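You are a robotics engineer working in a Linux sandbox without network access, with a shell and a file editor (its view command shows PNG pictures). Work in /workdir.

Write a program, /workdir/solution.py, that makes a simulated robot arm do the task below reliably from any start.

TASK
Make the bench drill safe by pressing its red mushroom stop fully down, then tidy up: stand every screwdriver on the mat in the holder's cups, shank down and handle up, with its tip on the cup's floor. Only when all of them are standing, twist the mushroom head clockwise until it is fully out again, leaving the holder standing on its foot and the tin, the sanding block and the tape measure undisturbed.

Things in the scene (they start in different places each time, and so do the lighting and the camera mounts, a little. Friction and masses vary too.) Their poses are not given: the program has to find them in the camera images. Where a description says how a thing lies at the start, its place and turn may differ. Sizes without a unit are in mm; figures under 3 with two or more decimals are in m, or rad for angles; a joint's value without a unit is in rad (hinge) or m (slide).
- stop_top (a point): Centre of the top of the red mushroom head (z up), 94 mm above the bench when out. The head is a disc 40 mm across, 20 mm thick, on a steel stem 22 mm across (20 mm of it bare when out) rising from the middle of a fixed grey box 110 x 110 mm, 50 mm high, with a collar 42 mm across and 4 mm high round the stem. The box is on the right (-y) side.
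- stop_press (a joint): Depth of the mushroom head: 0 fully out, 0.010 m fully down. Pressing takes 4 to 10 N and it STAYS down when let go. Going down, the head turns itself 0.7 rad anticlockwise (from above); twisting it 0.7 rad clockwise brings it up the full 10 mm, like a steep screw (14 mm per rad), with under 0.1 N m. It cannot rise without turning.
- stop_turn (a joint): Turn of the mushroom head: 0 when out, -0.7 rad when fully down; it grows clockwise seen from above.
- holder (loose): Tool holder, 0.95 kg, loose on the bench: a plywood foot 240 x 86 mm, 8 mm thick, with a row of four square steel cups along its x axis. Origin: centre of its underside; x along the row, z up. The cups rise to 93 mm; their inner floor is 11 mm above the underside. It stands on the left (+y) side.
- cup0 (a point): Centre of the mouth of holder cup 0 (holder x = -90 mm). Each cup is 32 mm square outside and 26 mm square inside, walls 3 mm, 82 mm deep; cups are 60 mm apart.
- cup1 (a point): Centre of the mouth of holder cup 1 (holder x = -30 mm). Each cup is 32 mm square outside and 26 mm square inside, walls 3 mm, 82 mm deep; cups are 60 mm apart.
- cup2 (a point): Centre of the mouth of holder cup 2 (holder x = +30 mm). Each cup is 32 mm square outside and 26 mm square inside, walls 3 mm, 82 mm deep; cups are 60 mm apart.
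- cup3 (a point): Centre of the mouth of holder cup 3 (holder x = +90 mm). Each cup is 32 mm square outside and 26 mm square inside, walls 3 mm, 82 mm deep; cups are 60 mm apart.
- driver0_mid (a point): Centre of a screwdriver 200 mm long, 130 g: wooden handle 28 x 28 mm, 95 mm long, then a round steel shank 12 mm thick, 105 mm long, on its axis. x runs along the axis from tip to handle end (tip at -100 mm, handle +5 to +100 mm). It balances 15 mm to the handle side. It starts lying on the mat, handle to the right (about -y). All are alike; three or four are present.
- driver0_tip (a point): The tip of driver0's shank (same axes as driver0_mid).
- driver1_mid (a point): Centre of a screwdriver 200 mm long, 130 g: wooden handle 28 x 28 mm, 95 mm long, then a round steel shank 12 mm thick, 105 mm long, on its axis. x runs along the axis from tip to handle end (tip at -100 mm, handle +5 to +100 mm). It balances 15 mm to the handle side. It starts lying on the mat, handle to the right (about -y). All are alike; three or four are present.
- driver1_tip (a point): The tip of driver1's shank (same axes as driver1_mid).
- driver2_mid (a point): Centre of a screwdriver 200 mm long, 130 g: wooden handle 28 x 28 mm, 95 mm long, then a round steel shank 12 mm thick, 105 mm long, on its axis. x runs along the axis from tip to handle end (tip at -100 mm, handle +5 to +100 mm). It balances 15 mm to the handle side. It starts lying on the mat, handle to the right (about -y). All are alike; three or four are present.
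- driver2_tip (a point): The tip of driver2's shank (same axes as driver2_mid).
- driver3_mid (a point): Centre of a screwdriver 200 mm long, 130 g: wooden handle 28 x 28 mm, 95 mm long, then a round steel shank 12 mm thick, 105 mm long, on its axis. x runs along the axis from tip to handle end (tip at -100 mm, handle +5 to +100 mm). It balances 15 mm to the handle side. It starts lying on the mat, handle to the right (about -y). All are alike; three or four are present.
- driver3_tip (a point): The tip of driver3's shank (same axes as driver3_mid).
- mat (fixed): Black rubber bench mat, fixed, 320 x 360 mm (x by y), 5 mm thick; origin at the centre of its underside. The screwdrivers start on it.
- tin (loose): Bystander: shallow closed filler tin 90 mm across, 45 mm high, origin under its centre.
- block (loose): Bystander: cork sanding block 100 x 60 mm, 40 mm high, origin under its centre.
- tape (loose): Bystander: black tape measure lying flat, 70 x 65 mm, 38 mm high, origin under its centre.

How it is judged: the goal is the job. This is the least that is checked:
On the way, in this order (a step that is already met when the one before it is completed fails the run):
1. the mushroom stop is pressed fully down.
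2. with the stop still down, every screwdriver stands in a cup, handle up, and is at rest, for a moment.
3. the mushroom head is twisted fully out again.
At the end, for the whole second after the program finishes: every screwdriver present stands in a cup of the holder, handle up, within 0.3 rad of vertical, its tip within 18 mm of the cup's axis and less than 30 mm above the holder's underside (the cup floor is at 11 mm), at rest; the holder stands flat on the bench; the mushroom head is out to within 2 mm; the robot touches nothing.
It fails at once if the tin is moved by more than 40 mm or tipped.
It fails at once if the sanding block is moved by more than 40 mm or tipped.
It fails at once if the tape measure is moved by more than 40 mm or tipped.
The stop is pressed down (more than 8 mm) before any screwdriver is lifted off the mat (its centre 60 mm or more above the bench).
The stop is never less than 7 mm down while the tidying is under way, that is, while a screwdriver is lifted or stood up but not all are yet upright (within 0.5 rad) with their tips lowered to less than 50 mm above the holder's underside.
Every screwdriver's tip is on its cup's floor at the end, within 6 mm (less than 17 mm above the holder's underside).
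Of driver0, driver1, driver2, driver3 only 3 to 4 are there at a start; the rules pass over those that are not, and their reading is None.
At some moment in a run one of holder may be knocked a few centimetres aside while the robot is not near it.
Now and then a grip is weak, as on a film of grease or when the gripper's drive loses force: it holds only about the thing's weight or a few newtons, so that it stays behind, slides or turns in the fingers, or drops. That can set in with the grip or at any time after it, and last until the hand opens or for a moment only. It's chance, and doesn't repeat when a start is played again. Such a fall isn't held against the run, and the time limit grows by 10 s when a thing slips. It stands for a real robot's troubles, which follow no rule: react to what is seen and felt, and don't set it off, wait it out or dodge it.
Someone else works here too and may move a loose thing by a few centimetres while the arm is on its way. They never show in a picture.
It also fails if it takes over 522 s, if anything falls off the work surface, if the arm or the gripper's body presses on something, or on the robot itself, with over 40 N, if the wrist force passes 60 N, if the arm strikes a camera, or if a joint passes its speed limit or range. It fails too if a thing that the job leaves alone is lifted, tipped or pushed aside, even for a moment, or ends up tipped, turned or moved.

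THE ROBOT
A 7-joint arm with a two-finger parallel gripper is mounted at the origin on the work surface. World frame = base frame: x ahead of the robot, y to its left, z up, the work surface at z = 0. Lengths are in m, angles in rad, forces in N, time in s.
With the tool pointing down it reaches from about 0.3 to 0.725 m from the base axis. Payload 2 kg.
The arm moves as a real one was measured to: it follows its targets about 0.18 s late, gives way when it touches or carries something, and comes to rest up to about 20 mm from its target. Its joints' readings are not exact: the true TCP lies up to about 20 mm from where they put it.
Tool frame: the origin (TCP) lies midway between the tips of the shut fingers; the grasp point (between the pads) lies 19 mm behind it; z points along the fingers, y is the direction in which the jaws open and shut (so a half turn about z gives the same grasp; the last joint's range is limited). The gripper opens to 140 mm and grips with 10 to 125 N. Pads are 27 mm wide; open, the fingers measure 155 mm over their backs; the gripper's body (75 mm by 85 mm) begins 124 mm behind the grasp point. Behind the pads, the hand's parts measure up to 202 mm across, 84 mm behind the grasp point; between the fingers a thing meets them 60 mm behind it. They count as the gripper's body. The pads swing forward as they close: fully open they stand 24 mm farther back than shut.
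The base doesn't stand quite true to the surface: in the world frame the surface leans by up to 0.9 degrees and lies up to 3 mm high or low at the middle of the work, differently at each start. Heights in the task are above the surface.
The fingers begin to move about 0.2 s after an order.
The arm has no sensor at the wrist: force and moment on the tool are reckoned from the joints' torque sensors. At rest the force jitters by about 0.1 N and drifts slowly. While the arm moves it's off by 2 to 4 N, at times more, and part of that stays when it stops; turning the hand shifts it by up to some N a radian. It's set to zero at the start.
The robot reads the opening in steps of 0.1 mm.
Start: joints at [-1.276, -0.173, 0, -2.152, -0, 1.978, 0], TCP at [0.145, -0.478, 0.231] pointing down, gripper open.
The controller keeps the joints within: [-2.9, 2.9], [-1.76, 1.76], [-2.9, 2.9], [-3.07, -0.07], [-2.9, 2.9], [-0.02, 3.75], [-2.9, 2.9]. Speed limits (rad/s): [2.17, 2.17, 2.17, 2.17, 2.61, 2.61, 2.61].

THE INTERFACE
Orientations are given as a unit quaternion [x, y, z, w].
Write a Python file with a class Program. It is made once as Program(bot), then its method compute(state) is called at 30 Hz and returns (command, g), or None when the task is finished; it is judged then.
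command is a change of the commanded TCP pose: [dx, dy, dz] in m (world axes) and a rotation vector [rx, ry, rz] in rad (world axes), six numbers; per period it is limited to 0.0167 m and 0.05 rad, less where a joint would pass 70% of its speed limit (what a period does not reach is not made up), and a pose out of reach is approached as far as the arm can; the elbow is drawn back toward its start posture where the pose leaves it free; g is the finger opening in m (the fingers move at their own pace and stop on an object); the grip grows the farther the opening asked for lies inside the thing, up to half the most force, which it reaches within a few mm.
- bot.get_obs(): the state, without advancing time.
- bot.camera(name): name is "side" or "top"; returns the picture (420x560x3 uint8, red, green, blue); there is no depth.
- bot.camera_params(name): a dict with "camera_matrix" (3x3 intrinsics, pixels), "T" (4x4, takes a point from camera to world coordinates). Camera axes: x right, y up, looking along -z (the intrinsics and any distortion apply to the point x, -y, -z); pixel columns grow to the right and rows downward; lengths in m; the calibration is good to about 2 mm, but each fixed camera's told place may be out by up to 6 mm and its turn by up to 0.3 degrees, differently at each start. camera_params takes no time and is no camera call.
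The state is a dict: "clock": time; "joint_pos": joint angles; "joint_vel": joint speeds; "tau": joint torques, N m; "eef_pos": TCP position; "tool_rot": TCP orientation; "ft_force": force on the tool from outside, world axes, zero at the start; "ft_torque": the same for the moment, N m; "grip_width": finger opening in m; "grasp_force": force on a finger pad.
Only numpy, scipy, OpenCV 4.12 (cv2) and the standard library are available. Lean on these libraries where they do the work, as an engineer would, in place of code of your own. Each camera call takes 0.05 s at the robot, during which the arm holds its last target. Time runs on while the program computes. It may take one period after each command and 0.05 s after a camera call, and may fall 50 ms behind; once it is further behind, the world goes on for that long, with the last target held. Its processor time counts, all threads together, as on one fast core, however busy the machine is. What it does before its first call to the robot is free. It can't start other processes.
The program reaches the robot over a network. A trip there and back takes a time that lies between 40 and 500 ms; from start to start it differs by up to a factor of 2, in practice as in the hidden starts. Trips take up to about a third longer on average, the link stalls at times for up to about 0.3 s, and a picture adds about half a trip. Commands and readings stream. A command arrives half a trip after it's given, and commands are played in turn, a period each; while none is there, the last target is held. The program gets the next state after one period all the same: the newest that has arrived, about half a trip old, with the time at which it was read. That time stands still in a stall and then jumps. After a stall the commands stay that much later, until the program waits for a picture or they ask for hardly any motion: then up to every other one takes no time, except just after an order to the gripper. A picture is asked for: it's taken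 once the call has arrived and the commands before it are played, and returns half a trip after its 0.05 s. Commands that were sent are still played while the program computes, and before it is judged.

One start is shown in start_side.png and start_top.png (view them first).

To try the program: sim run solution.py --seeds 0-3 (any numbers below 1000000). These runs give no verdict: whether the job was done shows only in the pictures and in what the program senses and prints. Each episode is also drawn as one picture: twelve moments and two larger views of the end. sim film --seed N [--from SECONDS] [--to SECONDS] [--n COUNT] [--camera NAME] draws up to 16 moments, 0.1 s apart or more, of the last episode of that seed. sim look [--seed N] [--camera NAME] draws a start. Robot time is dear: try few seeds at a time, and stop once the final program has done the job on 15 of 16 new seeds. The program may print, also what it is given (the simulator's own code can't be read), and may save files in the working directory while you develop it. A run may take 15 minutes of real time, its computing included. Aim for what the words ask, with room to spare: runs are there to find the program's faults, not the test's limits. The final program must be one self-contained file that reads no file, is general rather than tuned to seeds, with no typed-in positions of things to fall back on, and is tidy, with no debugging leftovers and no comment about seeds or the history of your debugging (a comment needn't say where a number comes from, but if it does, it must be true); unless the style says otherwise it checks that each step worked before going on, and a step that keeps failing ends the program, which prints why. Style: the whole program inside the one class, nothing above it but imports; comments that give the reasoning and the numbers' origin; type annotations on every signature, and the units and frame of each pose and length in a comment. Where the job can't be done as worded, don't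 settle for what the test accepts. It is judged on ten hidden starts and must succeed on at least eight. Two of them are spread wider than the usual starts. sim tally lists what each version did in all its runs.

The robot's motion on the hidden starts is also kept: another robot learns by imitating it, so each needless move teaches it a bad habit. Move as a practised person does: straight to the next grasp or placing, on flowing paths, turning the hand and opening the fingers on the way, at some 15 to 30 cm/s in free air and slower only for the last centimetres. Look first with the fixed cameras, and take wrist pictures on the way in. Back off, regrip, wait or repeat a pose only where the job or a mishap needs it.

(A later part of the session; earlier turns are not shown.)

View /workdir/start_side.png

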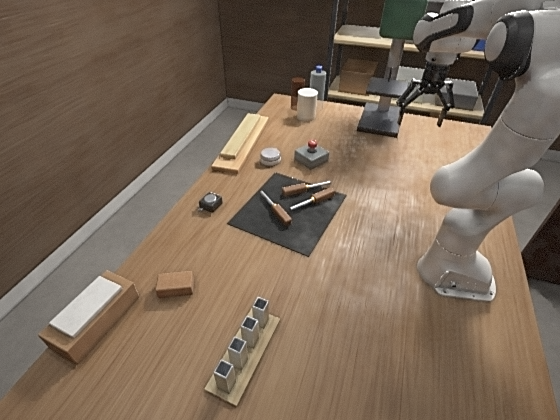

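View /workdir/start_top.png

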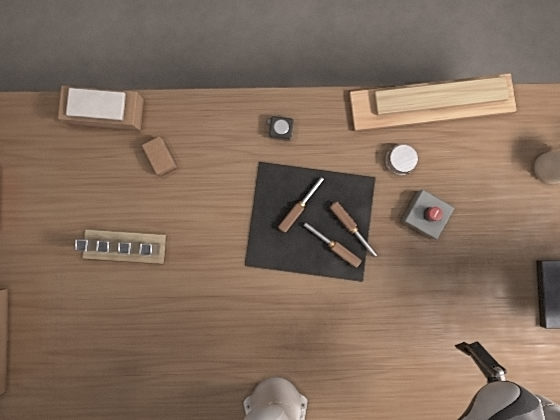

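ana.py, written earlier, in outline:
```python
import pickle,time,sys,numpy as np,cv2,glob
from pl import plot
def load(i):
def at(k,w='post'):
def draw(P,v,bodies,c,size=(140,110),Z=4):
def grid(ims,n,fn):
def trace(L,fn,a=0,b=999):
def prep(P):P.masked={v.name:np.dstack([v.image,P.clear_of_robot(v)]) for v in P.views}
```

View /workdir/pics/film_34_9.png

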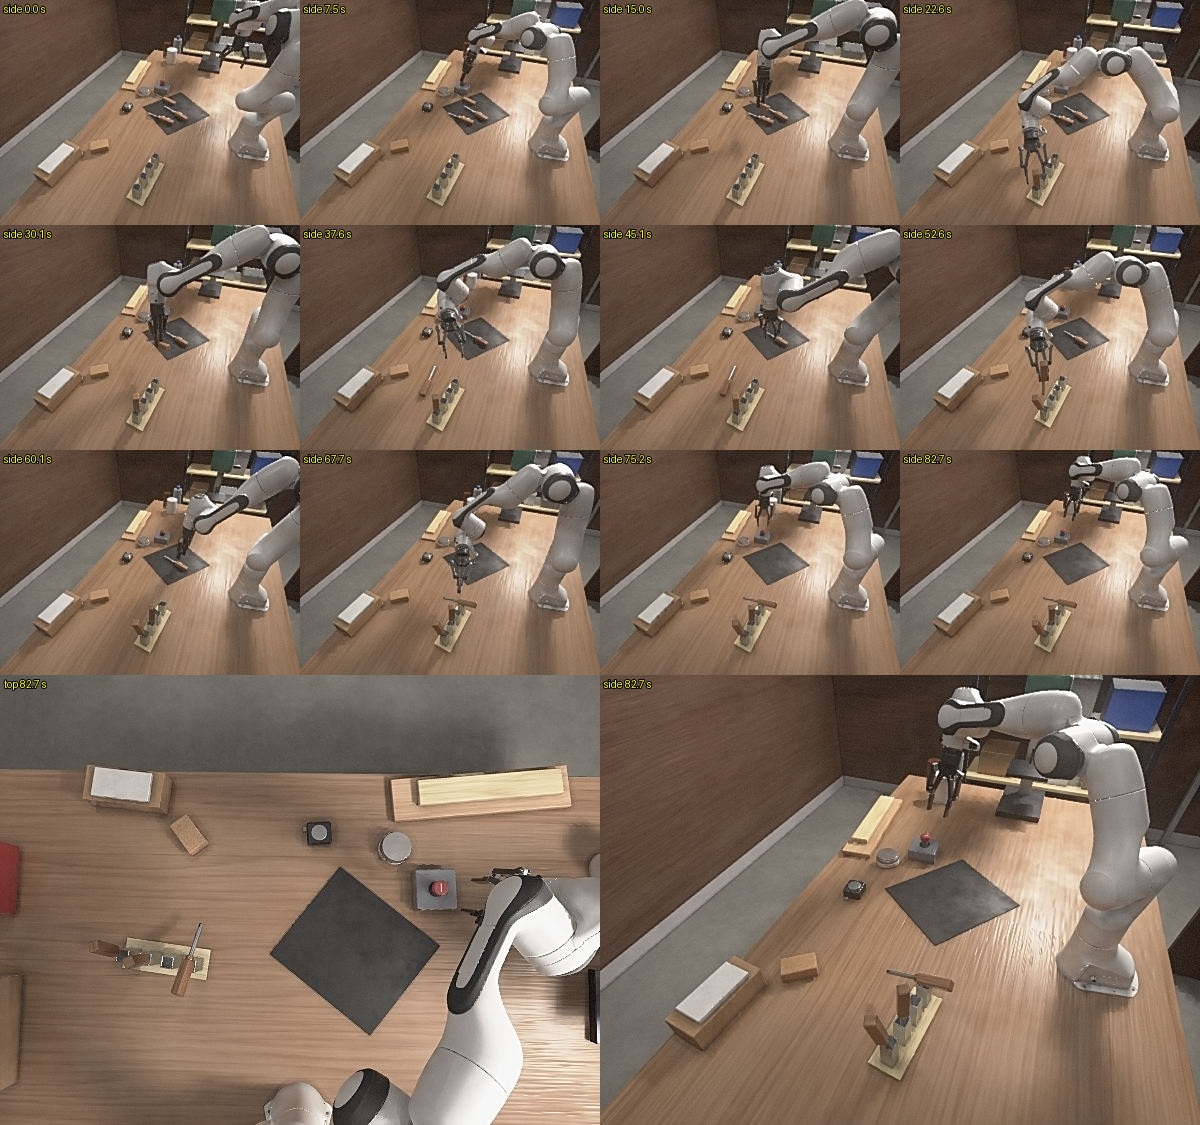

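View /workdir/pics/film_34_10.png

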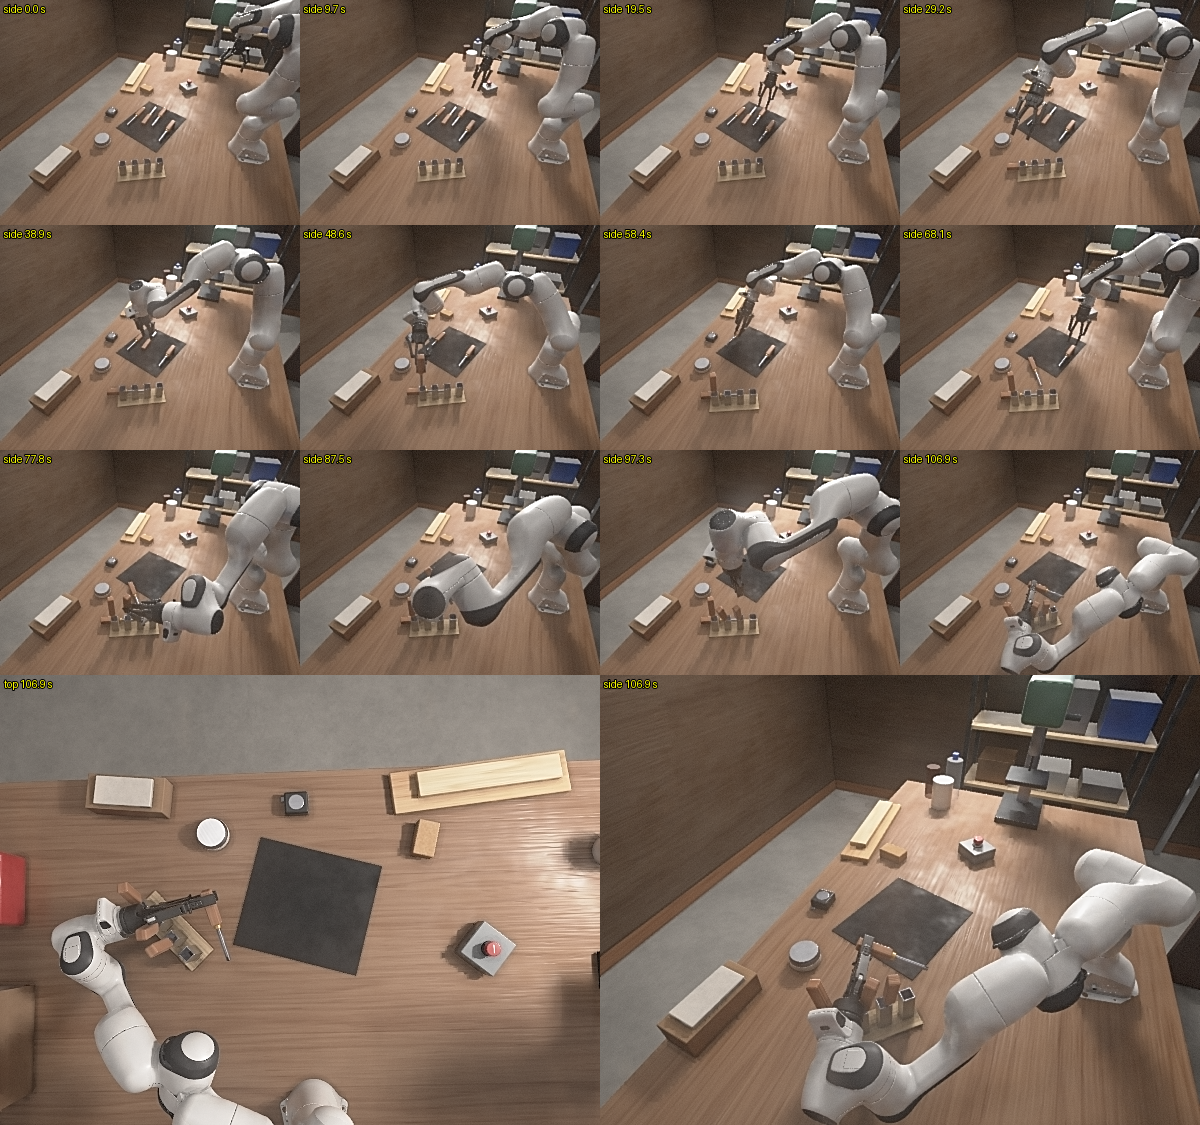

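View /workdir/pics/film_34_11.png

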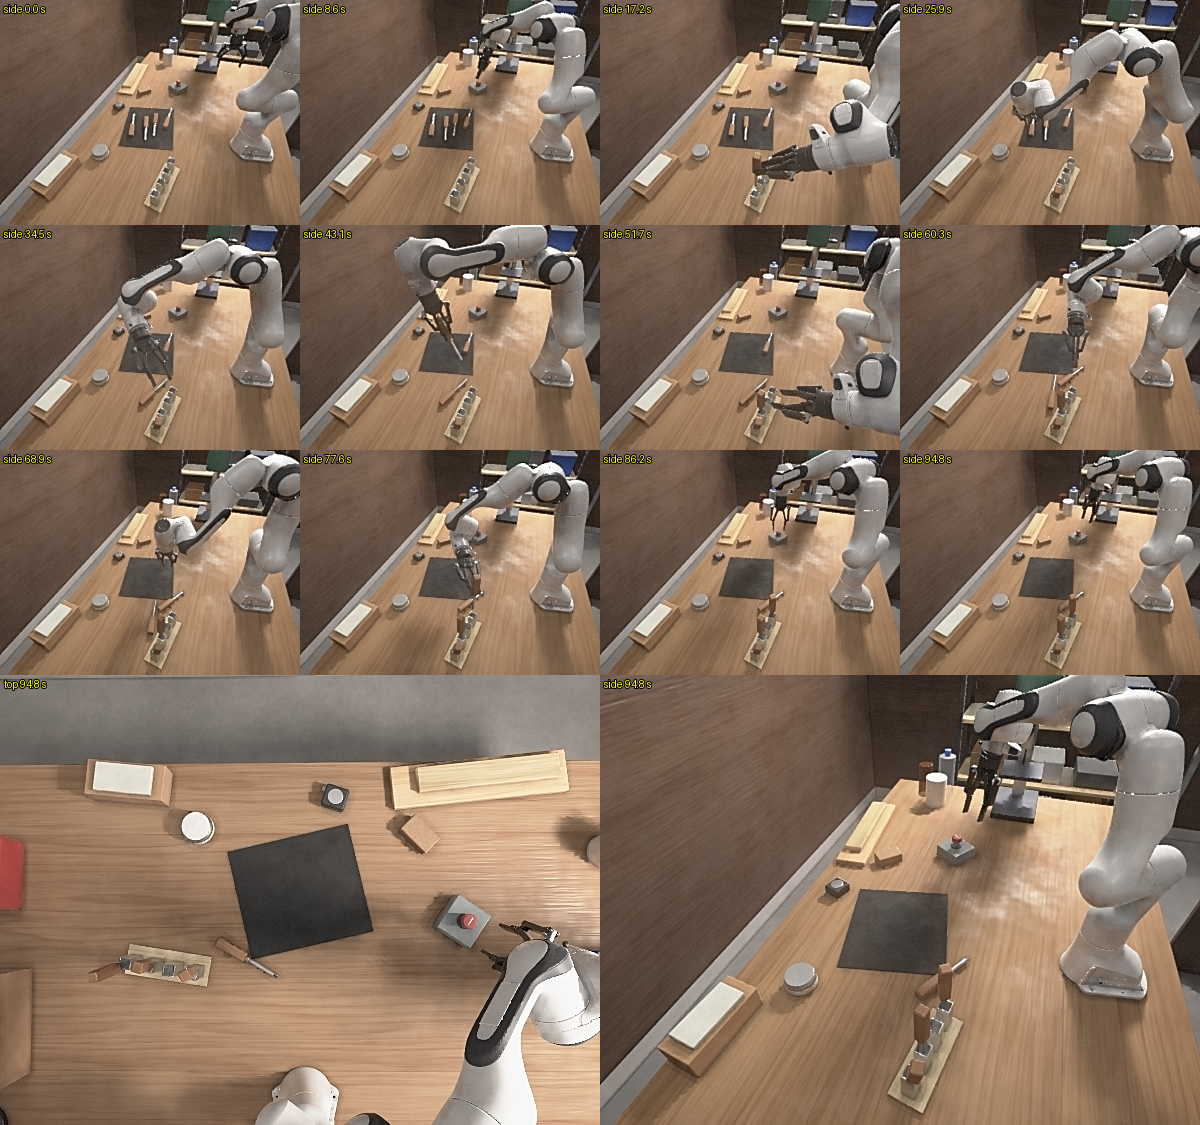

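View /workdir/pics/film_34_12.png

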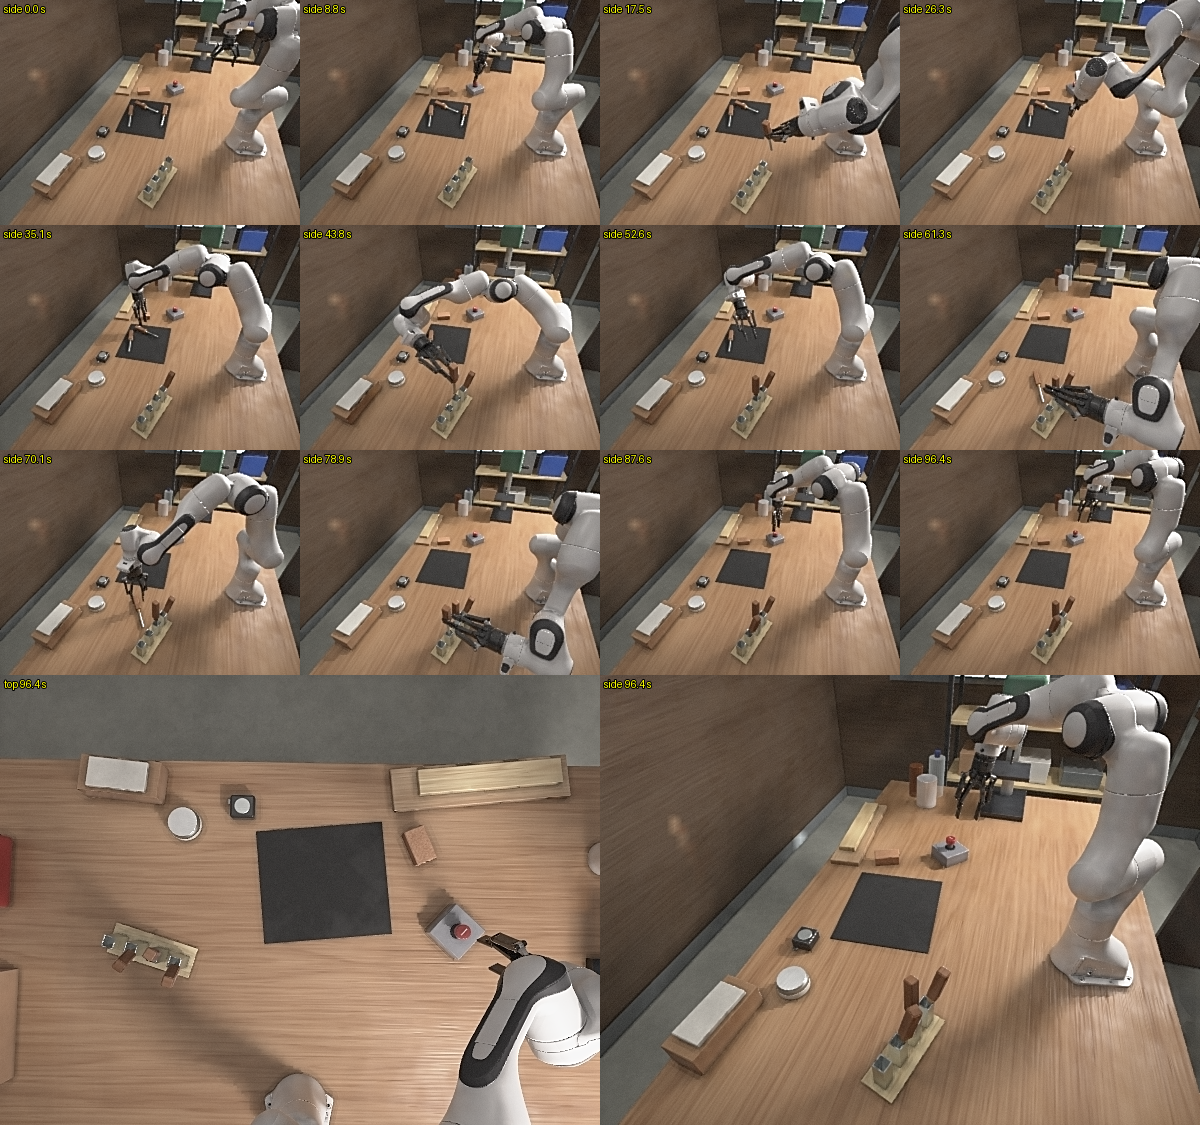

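```bash
cd /workdir && sed -n '/seed 10: stopped/,/seed 11: ran/p' out.txt | tail -22 | cut -c1-260; sim film --seed 10 --from 95 --to 107 --n 12 --camera top
```

```bash
cd /workdir && export OMP_NUM_THREADS=1 OPENBLAS_NUM_THREADS=1; cat > t9.py <<'E'
from ana import *
for i in range(len(RUNS)):
    try:L,K=load(i)
    except Exception as e:continue
    if len(L)<600 or len(L[0])<7:continue
    t=np.array([l[0]['clock'] for l in L]);f=np.array([l[0]['grasp_force'] for l in L]);w=np.array([l[0]['grip_width'] for l in L]);h=np.array([l[6] is not None for l in L]);g=np.array([l[3] for l in L])
    st=np.where(h[1:]&~h[:-1])[0]+1
    out=[]
    for a in st:
        b=a+np.argmin(np.r_[h[a:],False])
        wk=np.where((f[a:b]<30))[0]
        if len(wk):
            k=a+wk[0];d=np.where(w[a:b]<.018)[0]
            out.append(f'grasp {t[a]:.1f} weak+{t[k]-t[a]:.2f} drop+{t[a+d[0]]-t[a] if len(d) else -1:.2f} z={L[k][2][2,3]:.3f} f={f[k:k+30:3].round(1)}')
    print(i,RUNS[i][-12:],len(st),*out,sep='\n    ' if out else ' ')
E
python3 t9.py
```

```text
        handles ([3],) -> {3: 1.93}    0.03s
        track_held () -> 0.009 [0.023  0.0061 2.5414] > [0.0253 0.0064 2.5502] 0.08s
        approach True 74.5+3.2s trim [ 1.2 -1.1  0. ]
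    [13] t=78.5 t cpu=0.12 off=[ 1.5 -3.1  1. ] trim=[ 1. -1.  0.] hv=0.54 hol=[0.4979 0.3996 0.4313] q=[ 0.98  0.31 -0.   -2.1  -1.3   2.22 -0.96]
        in_cup True ['top'] [-3.1 -3.5  9.2] [ 0.1 -3.2 91.2]
        options [35.2, 4.0]
    [14] t=82.9 ts cpu=0.17 off=[ 0.8 -0.1 -2.1] trim=[0. 0. 0.] hv=0.20 hol=[0.4974 0.3999 0.4366] q=[ 0.4   0.45 -0.16 -1.73  0.24  2.07 -2.21]
        head_turn () -> 0.71    0.00s
        track_driver (1,) -> True    0.01s
        approach True 82.9+1.2s trim [-0.1 -0.8  0. ]
    [15] t=89.5 ts cpu=0.17 off=[-3.3 -0.8 -2.7] trim=[-0. -1.  0.] hv=0.36 hol=[0.4978 0.4001 0.4382] q=[ 1.38  0.38 -0.11 -2.01 -1.28  1.55 -0.7 ]
        handles ([3, 2],) -> {3: 1.97, 2: 1.56}    0.04s
        track_held () -> 0.009 [0.0209 0.0079 2.9824] > [0.0214 0.0069 2.9737] 0.16s
        approach True 89.5+3.3s trim [-1.3 -0.9 -0.3]
    [16] t=93.8 t cpu=0.08 off=[ 2.  -0.1  5.3] trim=[-1. -1. -0.] hv=0.47 hol=[0.4977 0.3999 0.431 ] q=[ 1.49  0.62 -0.29 -1.94 -1.19  1.76 -0.65]
        in_cup True ['top'] [-0.5 -0.4 13.3] [ 2.3 -0.8 95.2]
        options [36.3]
    [17] t=98.6 t cpu=0.24 off=[ 3.9 -0.5 -3. ] trim=[0. 0. 0.] hv=0.53 hol=[0.5159 0.4077 0.6414] q=[ 0.72  0.8  -0.24 -1.18  0.2   1.96  0.05]
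        head_turn () -> 0.706    0.00s
        track_driver (0,) -> True    0.61s
        approach True 98.6+2.9s trim [ 3.2  1.1 -2.1]
seed 11: ran (94.78 s, 5.5 s of it while the program computed)
picture: /workdir/pics/part_3_10.png
```

```text
0 19114.33.pkl 0
1
    20249.72.pkl
    5
    grasp 46.3 weak+0.67 drop+1.06 z=0.013 f=[23.7 21.  19.2 17.1  9.5  0.   0.   0.   0.   0. ]
2 20249.73.pkl 4
3 20249.94.pkl 3
4
    21058.54.pkl
    5
    grasp 26.5 weak+0.28 drop+0.95 z=0.016 f=[11.3  3.3  3.3  3.3  3.2  2.7  0.   0.   0.   0. ]
5 21058.95.pkl 4
6
    21059.16.pkl
    5
    grasp 30.8 weak+0.43 drop+-1.00 z=0.010 f=[26.5  9.3  9.1  9.   9.   8.6 66.8 66.9 67.  67. ]
    grasp 47.0 weak+0.77 drop+1.18 z=0.015 f=[19.   7.9  7.2  5.2  0.2  0.   0.   0.   0.   0. ]
7
    1708.948.pkl
    4
    grasp 15.1 weak+0.30 drop+-1.00 z=0.015 f=[18.4 10.1  9.9  9.9  9.9 64.6 61.  61.  61.  61. ]
8 1709.055.pkl 4
9 1709.062.pkl 3
10 1709.085.pkl 3
15
    2135.050.pkl
    5
    grasp 14.3 weak+1.80 drop+-1.00 z=0.136 f=[26.3 66.1 66.1 66.1 66.1 66.1 66.1 66.1 66.1 66.1]
    grasp 31.6 weak+0.27 drop+1.22 z=0.008 f=[8.4 3.7 3.4 3.4 3.4 2.4 1.8 2.  3.3 3.3]
    grasp 57.1 weak+2.70 drop+3.06 z=0.180 f=[0. 0. 0. 0. 0. 0. 0. 0. 0. 0.]
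16
    2135.073.pkl
    5
    grasp 28.0 weak+2.48 drop+2.87 z=0.212 f=[12.5  0.   0.   0.   0.   0.   0.   0.   0.   0. ]
    grasp 56.8 weak+2.46 drop+-1.00 z=0.209 f=[0. 0. 0. 0. 0. 0. 0. 0. 0. 0.]
17
    2135.145.pkl
    4
    grasp 28.2 weak+2.55 drop+2.90 z=0.212 f=[0. 0. 0. 0. 0. 0. 0. 0. 0. 0.]
    grasp 63.5 weak+2.72 drop+-1.00 z=0.238 f=[0. 0. 0. 0. 0. 0. 0. 0. 0. 0.]
18
    2135.222.pkl
    6
    grasp 13.7 weak+0.27 drop+1.13 z=0.013 f=[26.3 22.6 22.6 22.6 22.6 22.3 21.7 18.8 12.2  0. ]
    grasp 20.2 weak+0.32 drop+3.74 z=0.013 f=[13.4  8.7  8.7  8.7  8.5 63.4 63.4 63.4 63.4 63.4]
    grasp 57.2 weak+2.21 drop+2.56 z=0.177 f=[0. 0. 0. 0. 0. 0. 0. 0. 0. 0.]
```

View /workdir/pics/part_3_10.png

```bash
cd /workdir && export OMP_NUM_THREADS=1 OPENBLAS_NUM_THREADS=1; cat > t10.py <<'E'
from ana import *
L,K=load('2135.222');print(len(K),L[-1][0]['clock'])
P=at(K[-1]);print(P.loose,P.filled,P.x[32:35])
pre=at(K[-1],'pre');print(pre.loose)
for l in L[-200::12]:print(l[0]['clock'],l[1][:3,3],l[1][:3,2],l[0]['ft_force'])
E
python3 t10.py
```

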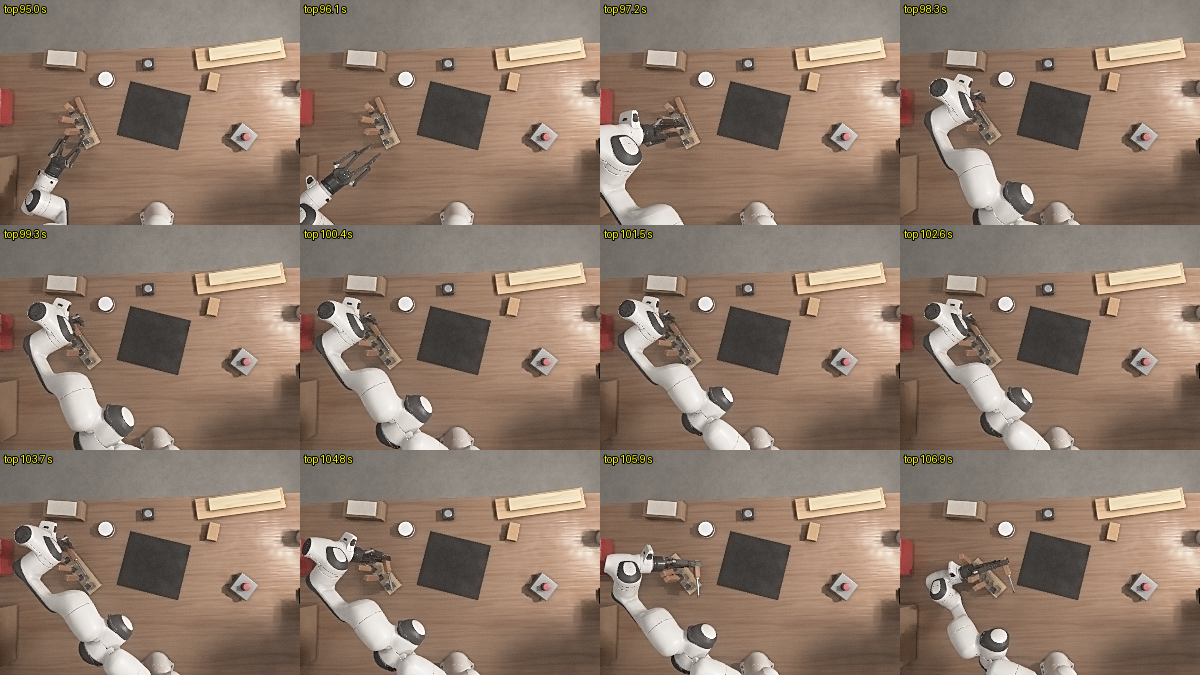

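```text
18 97.8167
[array([0.562, 0.373, 0.405, 0.014, 0.   ])] [3, 2, 1] [0.516 0.408 0.641]
[array([0.562, 0.373, 0.405, 0.014, 0.   ])]
90.3667 [0.474 0.379 0.235] [ 0.859 -0.489 -0.153] [ 0.75  -0.903  0.46 ]
90.7833 [0.475 0.379 0.22 ] [ 0.859 -0.489 -0.153] [-0.149  0.452  0.616]
91.175 [0.475 0.38  0.206] [ 0.859 -0.489 -0.153] [ 1.547 -0.127 -0.066]
91.6083 [0.475 0.38  0.192] [ 0.859 -0.489 -0.153] [ 1.369 -0.478  0.272]
91.9833 [0.476 0.38  0.184] [ 0.859 -0.489 -0.154] [ 1.299 -0.122  1.296]
92.375 [0.478 0.382 0.161] [ 0.853 -0.491 -0.177] [ 0.472 -0.196 -0.315]
92.7917 [0.481 0.383 0.129] [ 0.843 -0.496 -0.209] [ 1.583 -0.13   0.652]
93.975 [0.483 0.383 0.134] [ 0.85  -0.485 -0.204] [ 0.88  -0.522  0.886]
94.35 [0.474 0.388 0.136] [ 0.85  -0.485 -0.204] [ 0.819 -0.393  0.74 ]
94.7917 [0.408 0.418 0.16 ] [ 0.849 -0.486 -0.205] [2.011 0.26  1.715]
95.175 [0.39  0.368 0.235] [ 0.723 -0.595 -0.351] [ 2.569 -0.014  0.158]
95.5833 [0.407 0.345 0.26 ] [ 0.498 -0.653 -0.571] [-1.133  0.513 -2.08 ]
95.9833 [0.436 0.336 0.26 ] [ 0.275 -0.581 -0.766] [1.209 0.298 2.061]
96.3667 [0.476 0.338 0.241] [ 0.098 -0.397 -0.912] [-0.034 -0.181  0.51 ]
96.775 [0.533 0.352 0.196] [ 0.002 -0.148 -0.989] [ 1.949 -2.212  1.257]
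97.2 [0.601 0.383 0.122] [-0.013 -0.002 -1.   ] [ 1.022 -1.134  1.527]
97.5833 [0.636 0.404 0.076] [-0.013  0.006 -1.   ] [-0.196 -3.399  1.945]
```

```bash
cd /workdir && export OMP_NUM_THREADS=1 OPENBLAS_NUM_THREADS=1; cat > t10.py <<'E'
from ana import *
L,K=load('2135.222')
P=at(K[-1]);P.rebase();P.track_driver(0);print(P.loose)
d=P.lying(P.loose[0]);print(np.linalg.inv(d)@P.goal)
g=np.linalg.inv(d)@P.goal@P.rigid(0.,.075*P.UP);pin=P.place(g,P.PINCH)
P.held=np.array([pin[0],pin[2]*np.sign(g[1,1]),np.arctan2(-g[0,2],g[0,0])]);print(P.held)
P.loose=[];P.state=dict(P.state,grip_width=.028);P.way_out=.07*P.UP
for n,c in enumerate(P.lay_down()):
    if n%8==0:print(n,P.goal[:3,3],P.goal[:3,2],P.q,P.gaps(*P.robot_balls(P.q[None]),P.filled).min())
print('--- arrival')
P=at(K[-2])
for l in L[-130::6]:
    q=l[0]['joint_pos']+P.x[:7];P.held=None;print(l[0]['clock'],l[2][:3,3],P.gaps(*P.robot_balls(q[None]),[3,2,1]).min(axis=(0,1)),l[0]['ft_force'])
im=[draw(at(k),v,['holder'],np.array([.5,.4,.05])) for k in K[-3:] for v in at(k).views];grid(im,2,'a.png')
E
python3 t10.py
```

```text
[array([0.588, 0.418, 0.585, 0.014, 0.   ])]
[[ 0.985 -0.171  0.006  0.035]
 [-0.171 -0.985  0.002 -0.04 ]
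 [ 0.006 -0.003 -1.     0.059]
 [ 0.     0.     0.     1.   ]]
[ 0.035  0.001 -0.006]
0 [0.64  0.403 0.073] [-0.009  0.011 -1.   ] [ 0.715  0.802 -0.241 -1.18   0.201  1.958  0.056] -0.019635661806207703
8 [0.64  0.403 0.092] [-0.009  0.011 -1.   ] [ 0.699  0.783 -0.219 -1.158  0.179  1.922  0.068] -0.01455129845910717
16 [0.641 0.396 0.141] [-0.011 -0.009 -1.   ] [ 0.682  0.762 -0.208 -1.065  0.144  1.8    0.092] -0.005047752399419462
24 [0.642 0.372 0.14 ] [-0.027 -0.18  -0.983] [ 0.69   0.947 -0.232 -0.737  0.05   1.555  0.212] 0.006576488489137864
32 [0.643 0.358 0.14 ] [-0.037 -0.303 -0.952] [ 0.675  1.108 -0.24  -0.449  0.016  1.384  0.259] 0.006844855857555662
40 [0.645 0.332 0.141] [-0.054 -0.549 -0.834] [ 0.703  1.119 -0.269 -0.449 -0.021  1.346  0.301] 0.003414884921918604
48 [0.647 0.307 0.142] [-0.064 -0.759 -0.648] [ 0.738  1.135 -0.311 -0.449 -0.055  1.309  0.346] 0.001635292625844536
56 [0.648 0.283 0.142] [-0.066 -0.908 -0.414] [ 0.779  1.159 -0.367 -0.449 -0.086  1.272  0.393] -0.0011043356808563415
64 [0.65  0.261 0.142] [-0.061 -0.986 -0.158] [ 0.826  1.192 -0.435 -0.449 -0.117  1.237  0.443] -0.0145094404726783
72 [0.651 0.244 0.141] [-0.053 -0.998  0.043] [ 0.877  1.237 -0.516 -0.449 -0.146  1.204  0.495] -0.020619811879020237
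80 [0.651 0.232 0.14 ] [-0.046 -0.981  0.188] [ 0.925  1.292 -0.605 -0.449 -0.169  1.174  0.543] -0.01576031294832011
88 [0.652 0.221 0.139] [-0.038 -0.95   0.311] [ 0.969  1.356 -0.698 -0.449 -0.184  1.148  0.589] -0.0250996005489296
96 [0.653 0.202 0.137] [-0.024 -0.86   0.51 ] [ 1.01   1.435 -0.799 -0.449 -0.2    1.125  0.637] -0.03702509819434369
104 [0.655 0.18  0.132] [-0.003 -0.707  0.707] [ 1.052  1.553 -0.923 -0.449 -0.232  1.107  0.707] -0.0669716603996856
112 [0.656 0.158 0.125] [ 0.01  -0.519  0.855] [ 1.085  1.735 -1.083 -0.449 -0.285  1.099  0.814] -0.06144676988442483
120 [0.658 0.136 0.113] [ 0.02  -0.313  0.95 ] [ 1.076  1.973 -1.282 -0.449 -0.346  1.1    0.972] -0.07200546256818716
128 [0.659 0.113 0.091] [ 0.019 -0.105  0.994] [ 1.009  2.201 -1.505 -0.449 -0.384  1.102  1.152] -0.00027645073294609024
136 [0.66  0.097 0.046] [ 0.013 -0.002  1.   ] [ 0.919  2.358 -1.716 -0.449 -0.371  1.098  1.291] 0.06880338952133633
144 [0.66  0.096 0.037] [ 0.012 -0.     1.   ] [ 0.861  2.429 -1.848 -0.449 -0.336  1.089  1.348] 0.0978895253107121
152 [0.66  0.096 0.037] [ 0.012 -0.     1.   ] [ 0.861  2.429 -1.848 -0.449 -0.336  1.089  1.348] 0.0978895253107121
--- arrival
92.7167 [0.476 0.382 0.188] [ 0.778  0.821  0.078  0.072  0.012 -0.012] [ 1.088 -0.428 -0.203]
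92.9083 [0.477 0.381 0.181] [ 0.777  0.82   0.072  0.072  0.012 -0.012] [ 1.077 -0.37   0.079]
93.925 [0.483 0.383 0.134] [ 0.773  0.819  0.025  0.064  0.004 -0.014] [ 0.914 -0.553  0.832]
94.125 [0.483 0.383 0.134] [ 0.773  0.819  0.025  0.064  0.004 -0.014] [ 0.895 -0.502  0.841]
94.2917 [0.483 0.383 0.134] [ 0.773  0.819  0.025  0.064  0.004 -0.014] [ 0.871 -0.475  0.783]
94.5 [0.483 0.383 0.134] [ 0.773  0.819  0.025  0.064  0.004 -0.014] [ 0.888 -0.345  1.227]
94.7083 [0.484 0.382 0.135] [ 0.772  0.818  0.027  0.064  0.004 -0.014] [ 1.807 -0.086  1.253]
94.875 [0.482 0.382 0.133] [ 0.772  0.818  0.025  0.065  0.005 -0.013] [ 2.102 -0.356  0.803]
95.1 [0.467 0.39  0.133] [ 0.779  0.825  0.026  0.075  0.015 -0.008] [ 3.479 -1.417  0.718]
95.325 [0.433 0.41  0.144] [0.799 0.845 0.038 0.103 0.048 0.02 ] [2.578 0.853 0.461]
95.5333 [0.396 0.416 0.17 ] [0.81  0.854 0.07  0.139 0.086 0.048] [ 1.53   1.595 -1.676]
95.725 [0.384 0.395 0.211] [0.799 0.84  0.107 0.152 0.095 0.044] [1.069 1.079 0.272]
95.925 [0.391 0.367 0.244] [0.782 0.82  0.137 0.153 0.095 0.04 ] [ 0.637 -0.295  2.442]
96.125 [0.401 0.349 0.258] [0.77  0.808 0.149 0.153 0.097 0.049] [1.52  0.29  1.641]
96.3167 [0.411 0.341 0.261] [0.765 0.803 0.151 0.149 0.094 0.052] [0.955 0.218 0.828]
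96.5333 [0.424 0.334 0.262] [0.764 0.801 0.151 0.141 0.088 0.051] [ 0.847 -0.139  0.165]
96.725 [0.441 0.332 0.259] [0.766 0.802 0.15  0.129 0.077 0.048] [ 0.649 -1.488  0.79 ]
96.925 [0.456 0.333 0.252] [0.761 0.797 0.145 0.116 0.067 0.033] [ 1.011 -2.703  0.439]
97.0917 [0.473 0.337 0.242] [0.758 0.795 0.138 0.101 0.054 0.016] [0.056 0.074 0.47 ]
97.325 [0.505 0.342 0.222] [ 0.754  0.792  0.122  0.077  0.021 -0.   ] [ 1.251 -2.148  1.604]
97.5083 [0.534 0.349 0.198] [ 0.756  0.795  0.102  0.046 -0.003  0.002] [ 1.366 -1.095  1.511]
97.7333 [0.569 0.363 0.16 ] [ 0.764  0.802  0.069  0.005 -0.004  0.036] [ 0.4   -1.964 -0.151]
```

```bash
cd /workdir && export OMP_NUM_THREADS=1 OPENBLAS_NUM_THREADS=1; cat > t11.py <<'E'
from ana import *
ims=[]
for name,ts in (('2135.145',(34,69,76)),('2135.222',(26,33,62)),('2135.073',(33,62,66,87)),('2135.050',(62,))):
    L,K=load(name);T=np.array([k['pre']['state']['clock'] for k in K])
    for t in ts:
        i=np.argmin(abs(T-t));P=at(K[i])
        if name=='2135.073' and t>60:P.loose=[]
        h=P.handles(P.filled);r=P.find_fallen()
        print(name,i,T[i].round(1),[v.name for v in P.views],{a:round(float(b),1) for a,b in h.items()},*[f'\n     {s:.1f} {d}' for s,d in r[:4]])
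        for v in P.views[:2] if len(P.views)==2 else P.views*2:
            ims.append(drawd(P,v,[(P.lying(d),c) for (s,d),c in zip(r,[(0,255,0),(0,255,255),(255,0,255)]) if s>1.2],np.array([.46,.28,.05]),(190,170),2))
grid(ims,4,'a.png')
E
python3 t11.py
```

View /workdir/a.png

```text
2135.145 7 34.2 ['top', 'side'] {3: 1.3} 
     0.4 [0.394 0.39  4.673 0.014 0.   ] 
     -0.7 [0.217 0.013 1.892 0.075 1.239] 
     -0.9 [0.464 0.308 4.717 0.014 0.   ] 
     -1.1 [0.393 0.358 4.665 0.014 0.   ]
2135.145 14 69.5 ['top', 'side'] {2: 1.7, 3: 1.2} 
     -0.2 [ 0.354  0.322  1.863  0.076 -0.706] 
     -1.4 [ 0.121 -0.006  4.718  0.014  0.   ] 
     -1.6 [ 0.221 -0.082  4.515  0.014  0.   ] 
     -1.7 [ 0.197 -0.116  1.53   0.014  0.   ]
2135.145 15 75.6 ['top', 'side'] {3: 2.7, 2: 2.0, 1: 0.7} 
     2.3 [ 0.422  0.287  2.931  0.088 -0.38 ] 
     2.1 [0.366 0.351 4.642 0.014 0.   ] 
     1.1 [ 0.218 -0.172  4.717  0.019  0.   ] 
     -1.8 [ 0.112 -0.011  4.725  0.014  0.   ]
2135.222 4 26.1 ['top', 'side'] {} 
     -0.6 [0.476 0.327 3.457 0.014 0.   ] 
     -0.8 [0.528 0.349 0.563 0.014 0.   ] 
     -0.8 [0.503 0.337 3.57  0.014 0.   ] 
     -4.3 [ 0.344 -0.14   1.552  0.014  0.   ]
2135.222 5 33.7 ['top', 'side'] {} 
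     2.8 [0.558 0.366 0.405 0.014 0.   ] 
     -0.4 [0.546 0.354 0.495 0.014 0.   ] 
     -0.9 [0.474 0.317 3.6   0.014 0.   ] 
     -1.4 [ 0.545  0.421  1.156  0.095 -0.344]
2135.222 10 62.1 ['top', 'side'] {3: 2.0} 
     4.7 [0.573 0.224 5.468 0.014 0.   ] 
     3.6 [ 0.57   0.394  0.378  0.026 -0.066] 
     2.7 [0.502 0.299 2.332 0.014 0.   ] 
     2.2 [0.498 0.31  2.265 0.014 0.   ]
2135.073 6 32.4 ['top', 'side'] {3: -0.1} 
     1.7 [0.392 0.359 1.357 0.014 0.   ] 
     1.5 [ 0.39   0.426  1.509  0.046 -0.249] 
     1.4 [0.392 0.391 1.44  0.014 0.   ] 
     1.4 [0.385 0.331 1.357 0.014 0.   ]
2135.073 12 61.6 ['top', 'side'] {2: 2.3, 3: 1.3, 1: 1.3} 
     5.3 [0.448 0.287 1.747 0.014 0.   ] 
     4.5 [0.45  0.277 1.747 0.014 0.   ] 
     3.2 [0.453 0.261 1.747 0.014 0.   ] 
     3.2 [0.453 0.266 1.747 0.014 0.   ]
2135.073 13 65.4 ['top'] {2: 1.7, 3: 1.6, 1: 0.8} 
     1.2 [0.32  0.353 4.613 0.014 0.   ] 
     0.8 [0.327 0.427 1.47  0.014 0.   ]
2135.073 18 87.7 ['top', 'side'] {2: 3.0, 0: 2.7, 3: 1.7, 1: 0.7} 
     3.5 [0.382 0.171 1.043 0.014 0.   ] 
     2.0 [0.336 0.373 1.395 0.095 0.256] 
     0.9 [ 0.338  0.349 -1.67   0.106  0.166] 
     -0.1 [0.348 0.249 4.627 0.014 0.   ]
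2135.050 10 62.7 ['top', 'side'] {0: 2.9, 1: 1.8} 
     5.0 [0.521 0.299 5.287 0.014 0.   ] 
     1.3 [0.394 0.45  1.346 0.089 0.455] 
     -0.4 [ 0.392  0.49  -3.005  0.095 -0.5  ] 
     -0.9 [ 0.43   0.538  1.293  0.088 -0.1  ]
```

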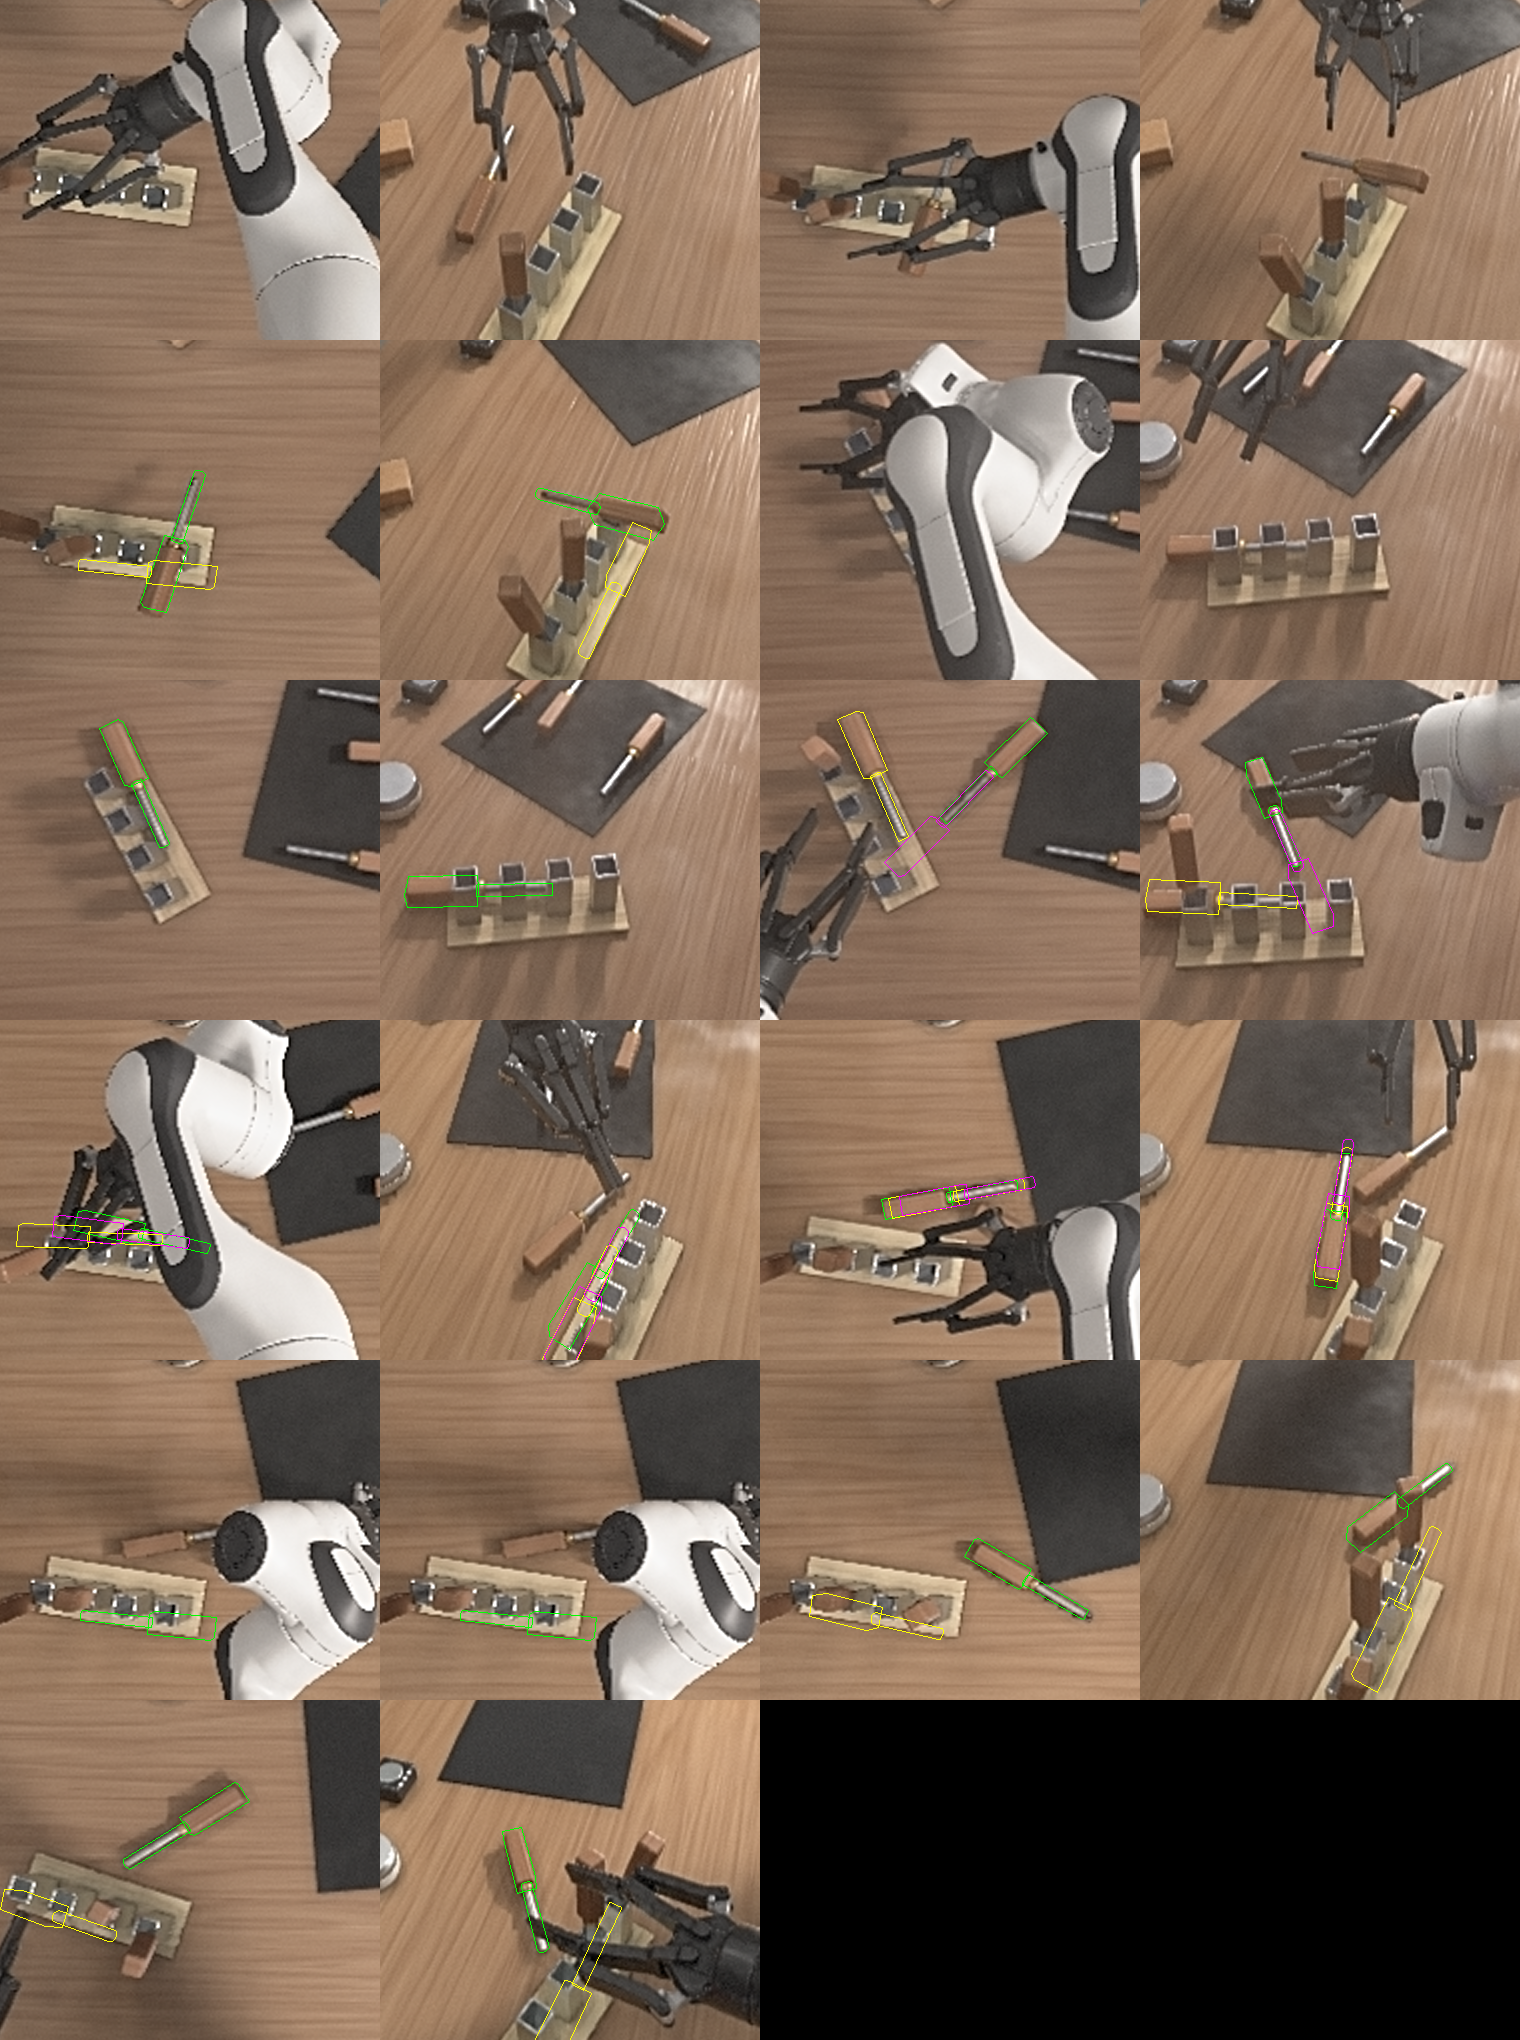

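```bash
cd /workdir && export OMP_NUM_THREADS=1 OPENBLAS_NUM_THREADS=1; cat > t12.py <<'E'
from ana import *
for i in range(1,len(RUNS)):
    L,K=load(i);P=at(K[0]);o=[]
    for v in P.views:
        h=np.vstack([P.sample(v.image,P.project(v,P.place(P.lying(d),np.outer(np.linspace(.02,.085,8),[1,0,0])))[None])[0] for d in P.loose])
        f=P.sample(v.image,P.project(v,P.place(P.pose('holder'),np.array([(x,y,.008) for x in np.linspace(-.11,.11,12) for y in (-.034,.034)])))[None])[0]
        o+=[np.percentile(c@P.PLYWOOD/(c.sum(1)+30),p) for c,p in ((h,[50,95]),(f,[25,50]))]
    if len(K)>8:
        P=at(K[-2]);hs=[]
        for c in P.filled:
            s,l=P.fit_driver(lambda l:P.leaning(c,l),np.zeros(3),(.2,.2,.52),(.04,.04,.52),new=True,shank=False)
            for v in P.views:hs.append(P.sample(v.image,P.project(v,P.place(P.leaning(c,l),np.outer(np.linspace(.02,.085,8),[1,0,0])))[None])[0])
        if hs:h=np.vstack(hs);o.append(np.percentile(h@P.PLYWOOD/(h.sum(1)+30),[50,90]))
    print(i,*o)
E
python3 t12.py
```

```text
1 [0.023 0.03 ] [0.12  0.122] [0.036 0.055] [0.123 0.126] [0.004 0.03 ]
2 [0.028 0.036] [0.118 0.119] [0.048 0.072] [0.126 0.131] [0.034 0.105]
3 [0.021 0.026] [0.131 0.132] [0.012 0.024] [0.122 0.136] [0.009 0.041]
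4 [0.049 0.053] [0.109 0.111] [0.09  0.112] [0.098 0.106] [0.032 0.046]
5 [0.028 0.036] [0.118 0.119] [0.048 0.072] [0.126 0.131] [-0.001  0.034]
6 [0.034 0.04 ] [0.118 0.124] [0.084 0.097] [0.09  0.127] [0.009 0.044]
7 [0.035 0.042] [0.094 0.097] [0.1   0.131] [0.097 0.105] [0.028 0.062]
8 [0.037 0.042] [0.119 0.122] [0.096 0.105] [0.12  0.127] [0.019 0.046]
9 [0.038 0.044] [0.1   0.108] [0.045 0.053] [0.102 0.106] [0.022 0.044]
10 [0.034 0.039] [0.099 0.101] [0.062 0.091] [0.106 0.111] [0.022 0.036]
11 [0.03  0.034] [0.12  0.124] [0.039 0.055] [0.125 0.128]
12 [0.039 0.052] [0.127 0.129] [0.034 0.044] [0.124 0.13 ]
13 [0.02  0.028] [0.123 0.127] [0.016 0.033] [0.13  0.134]
14 [0.03  0.034] [0.104 0.106] [0.075 0.086] [0.091 0.1  ]
15 [0.02  0.028] [0.123 0.127] [0.016 0.033] [0.13  0.134] [-0.007  0.036]
16 [0.03  0.034] [0.12  0.124] [0.039 0.055] [0.125 0.128] [0.024 0.116]
17 [0.039 0.052] [0.127 0.129] [0.034 0.044] [0.124 0.13 ] [0.008 0.077]
18 [0.03  0.034] [0.104 0.106] [0.075 0.086] [0.091 0.1  ] [0.017 0.022]
```

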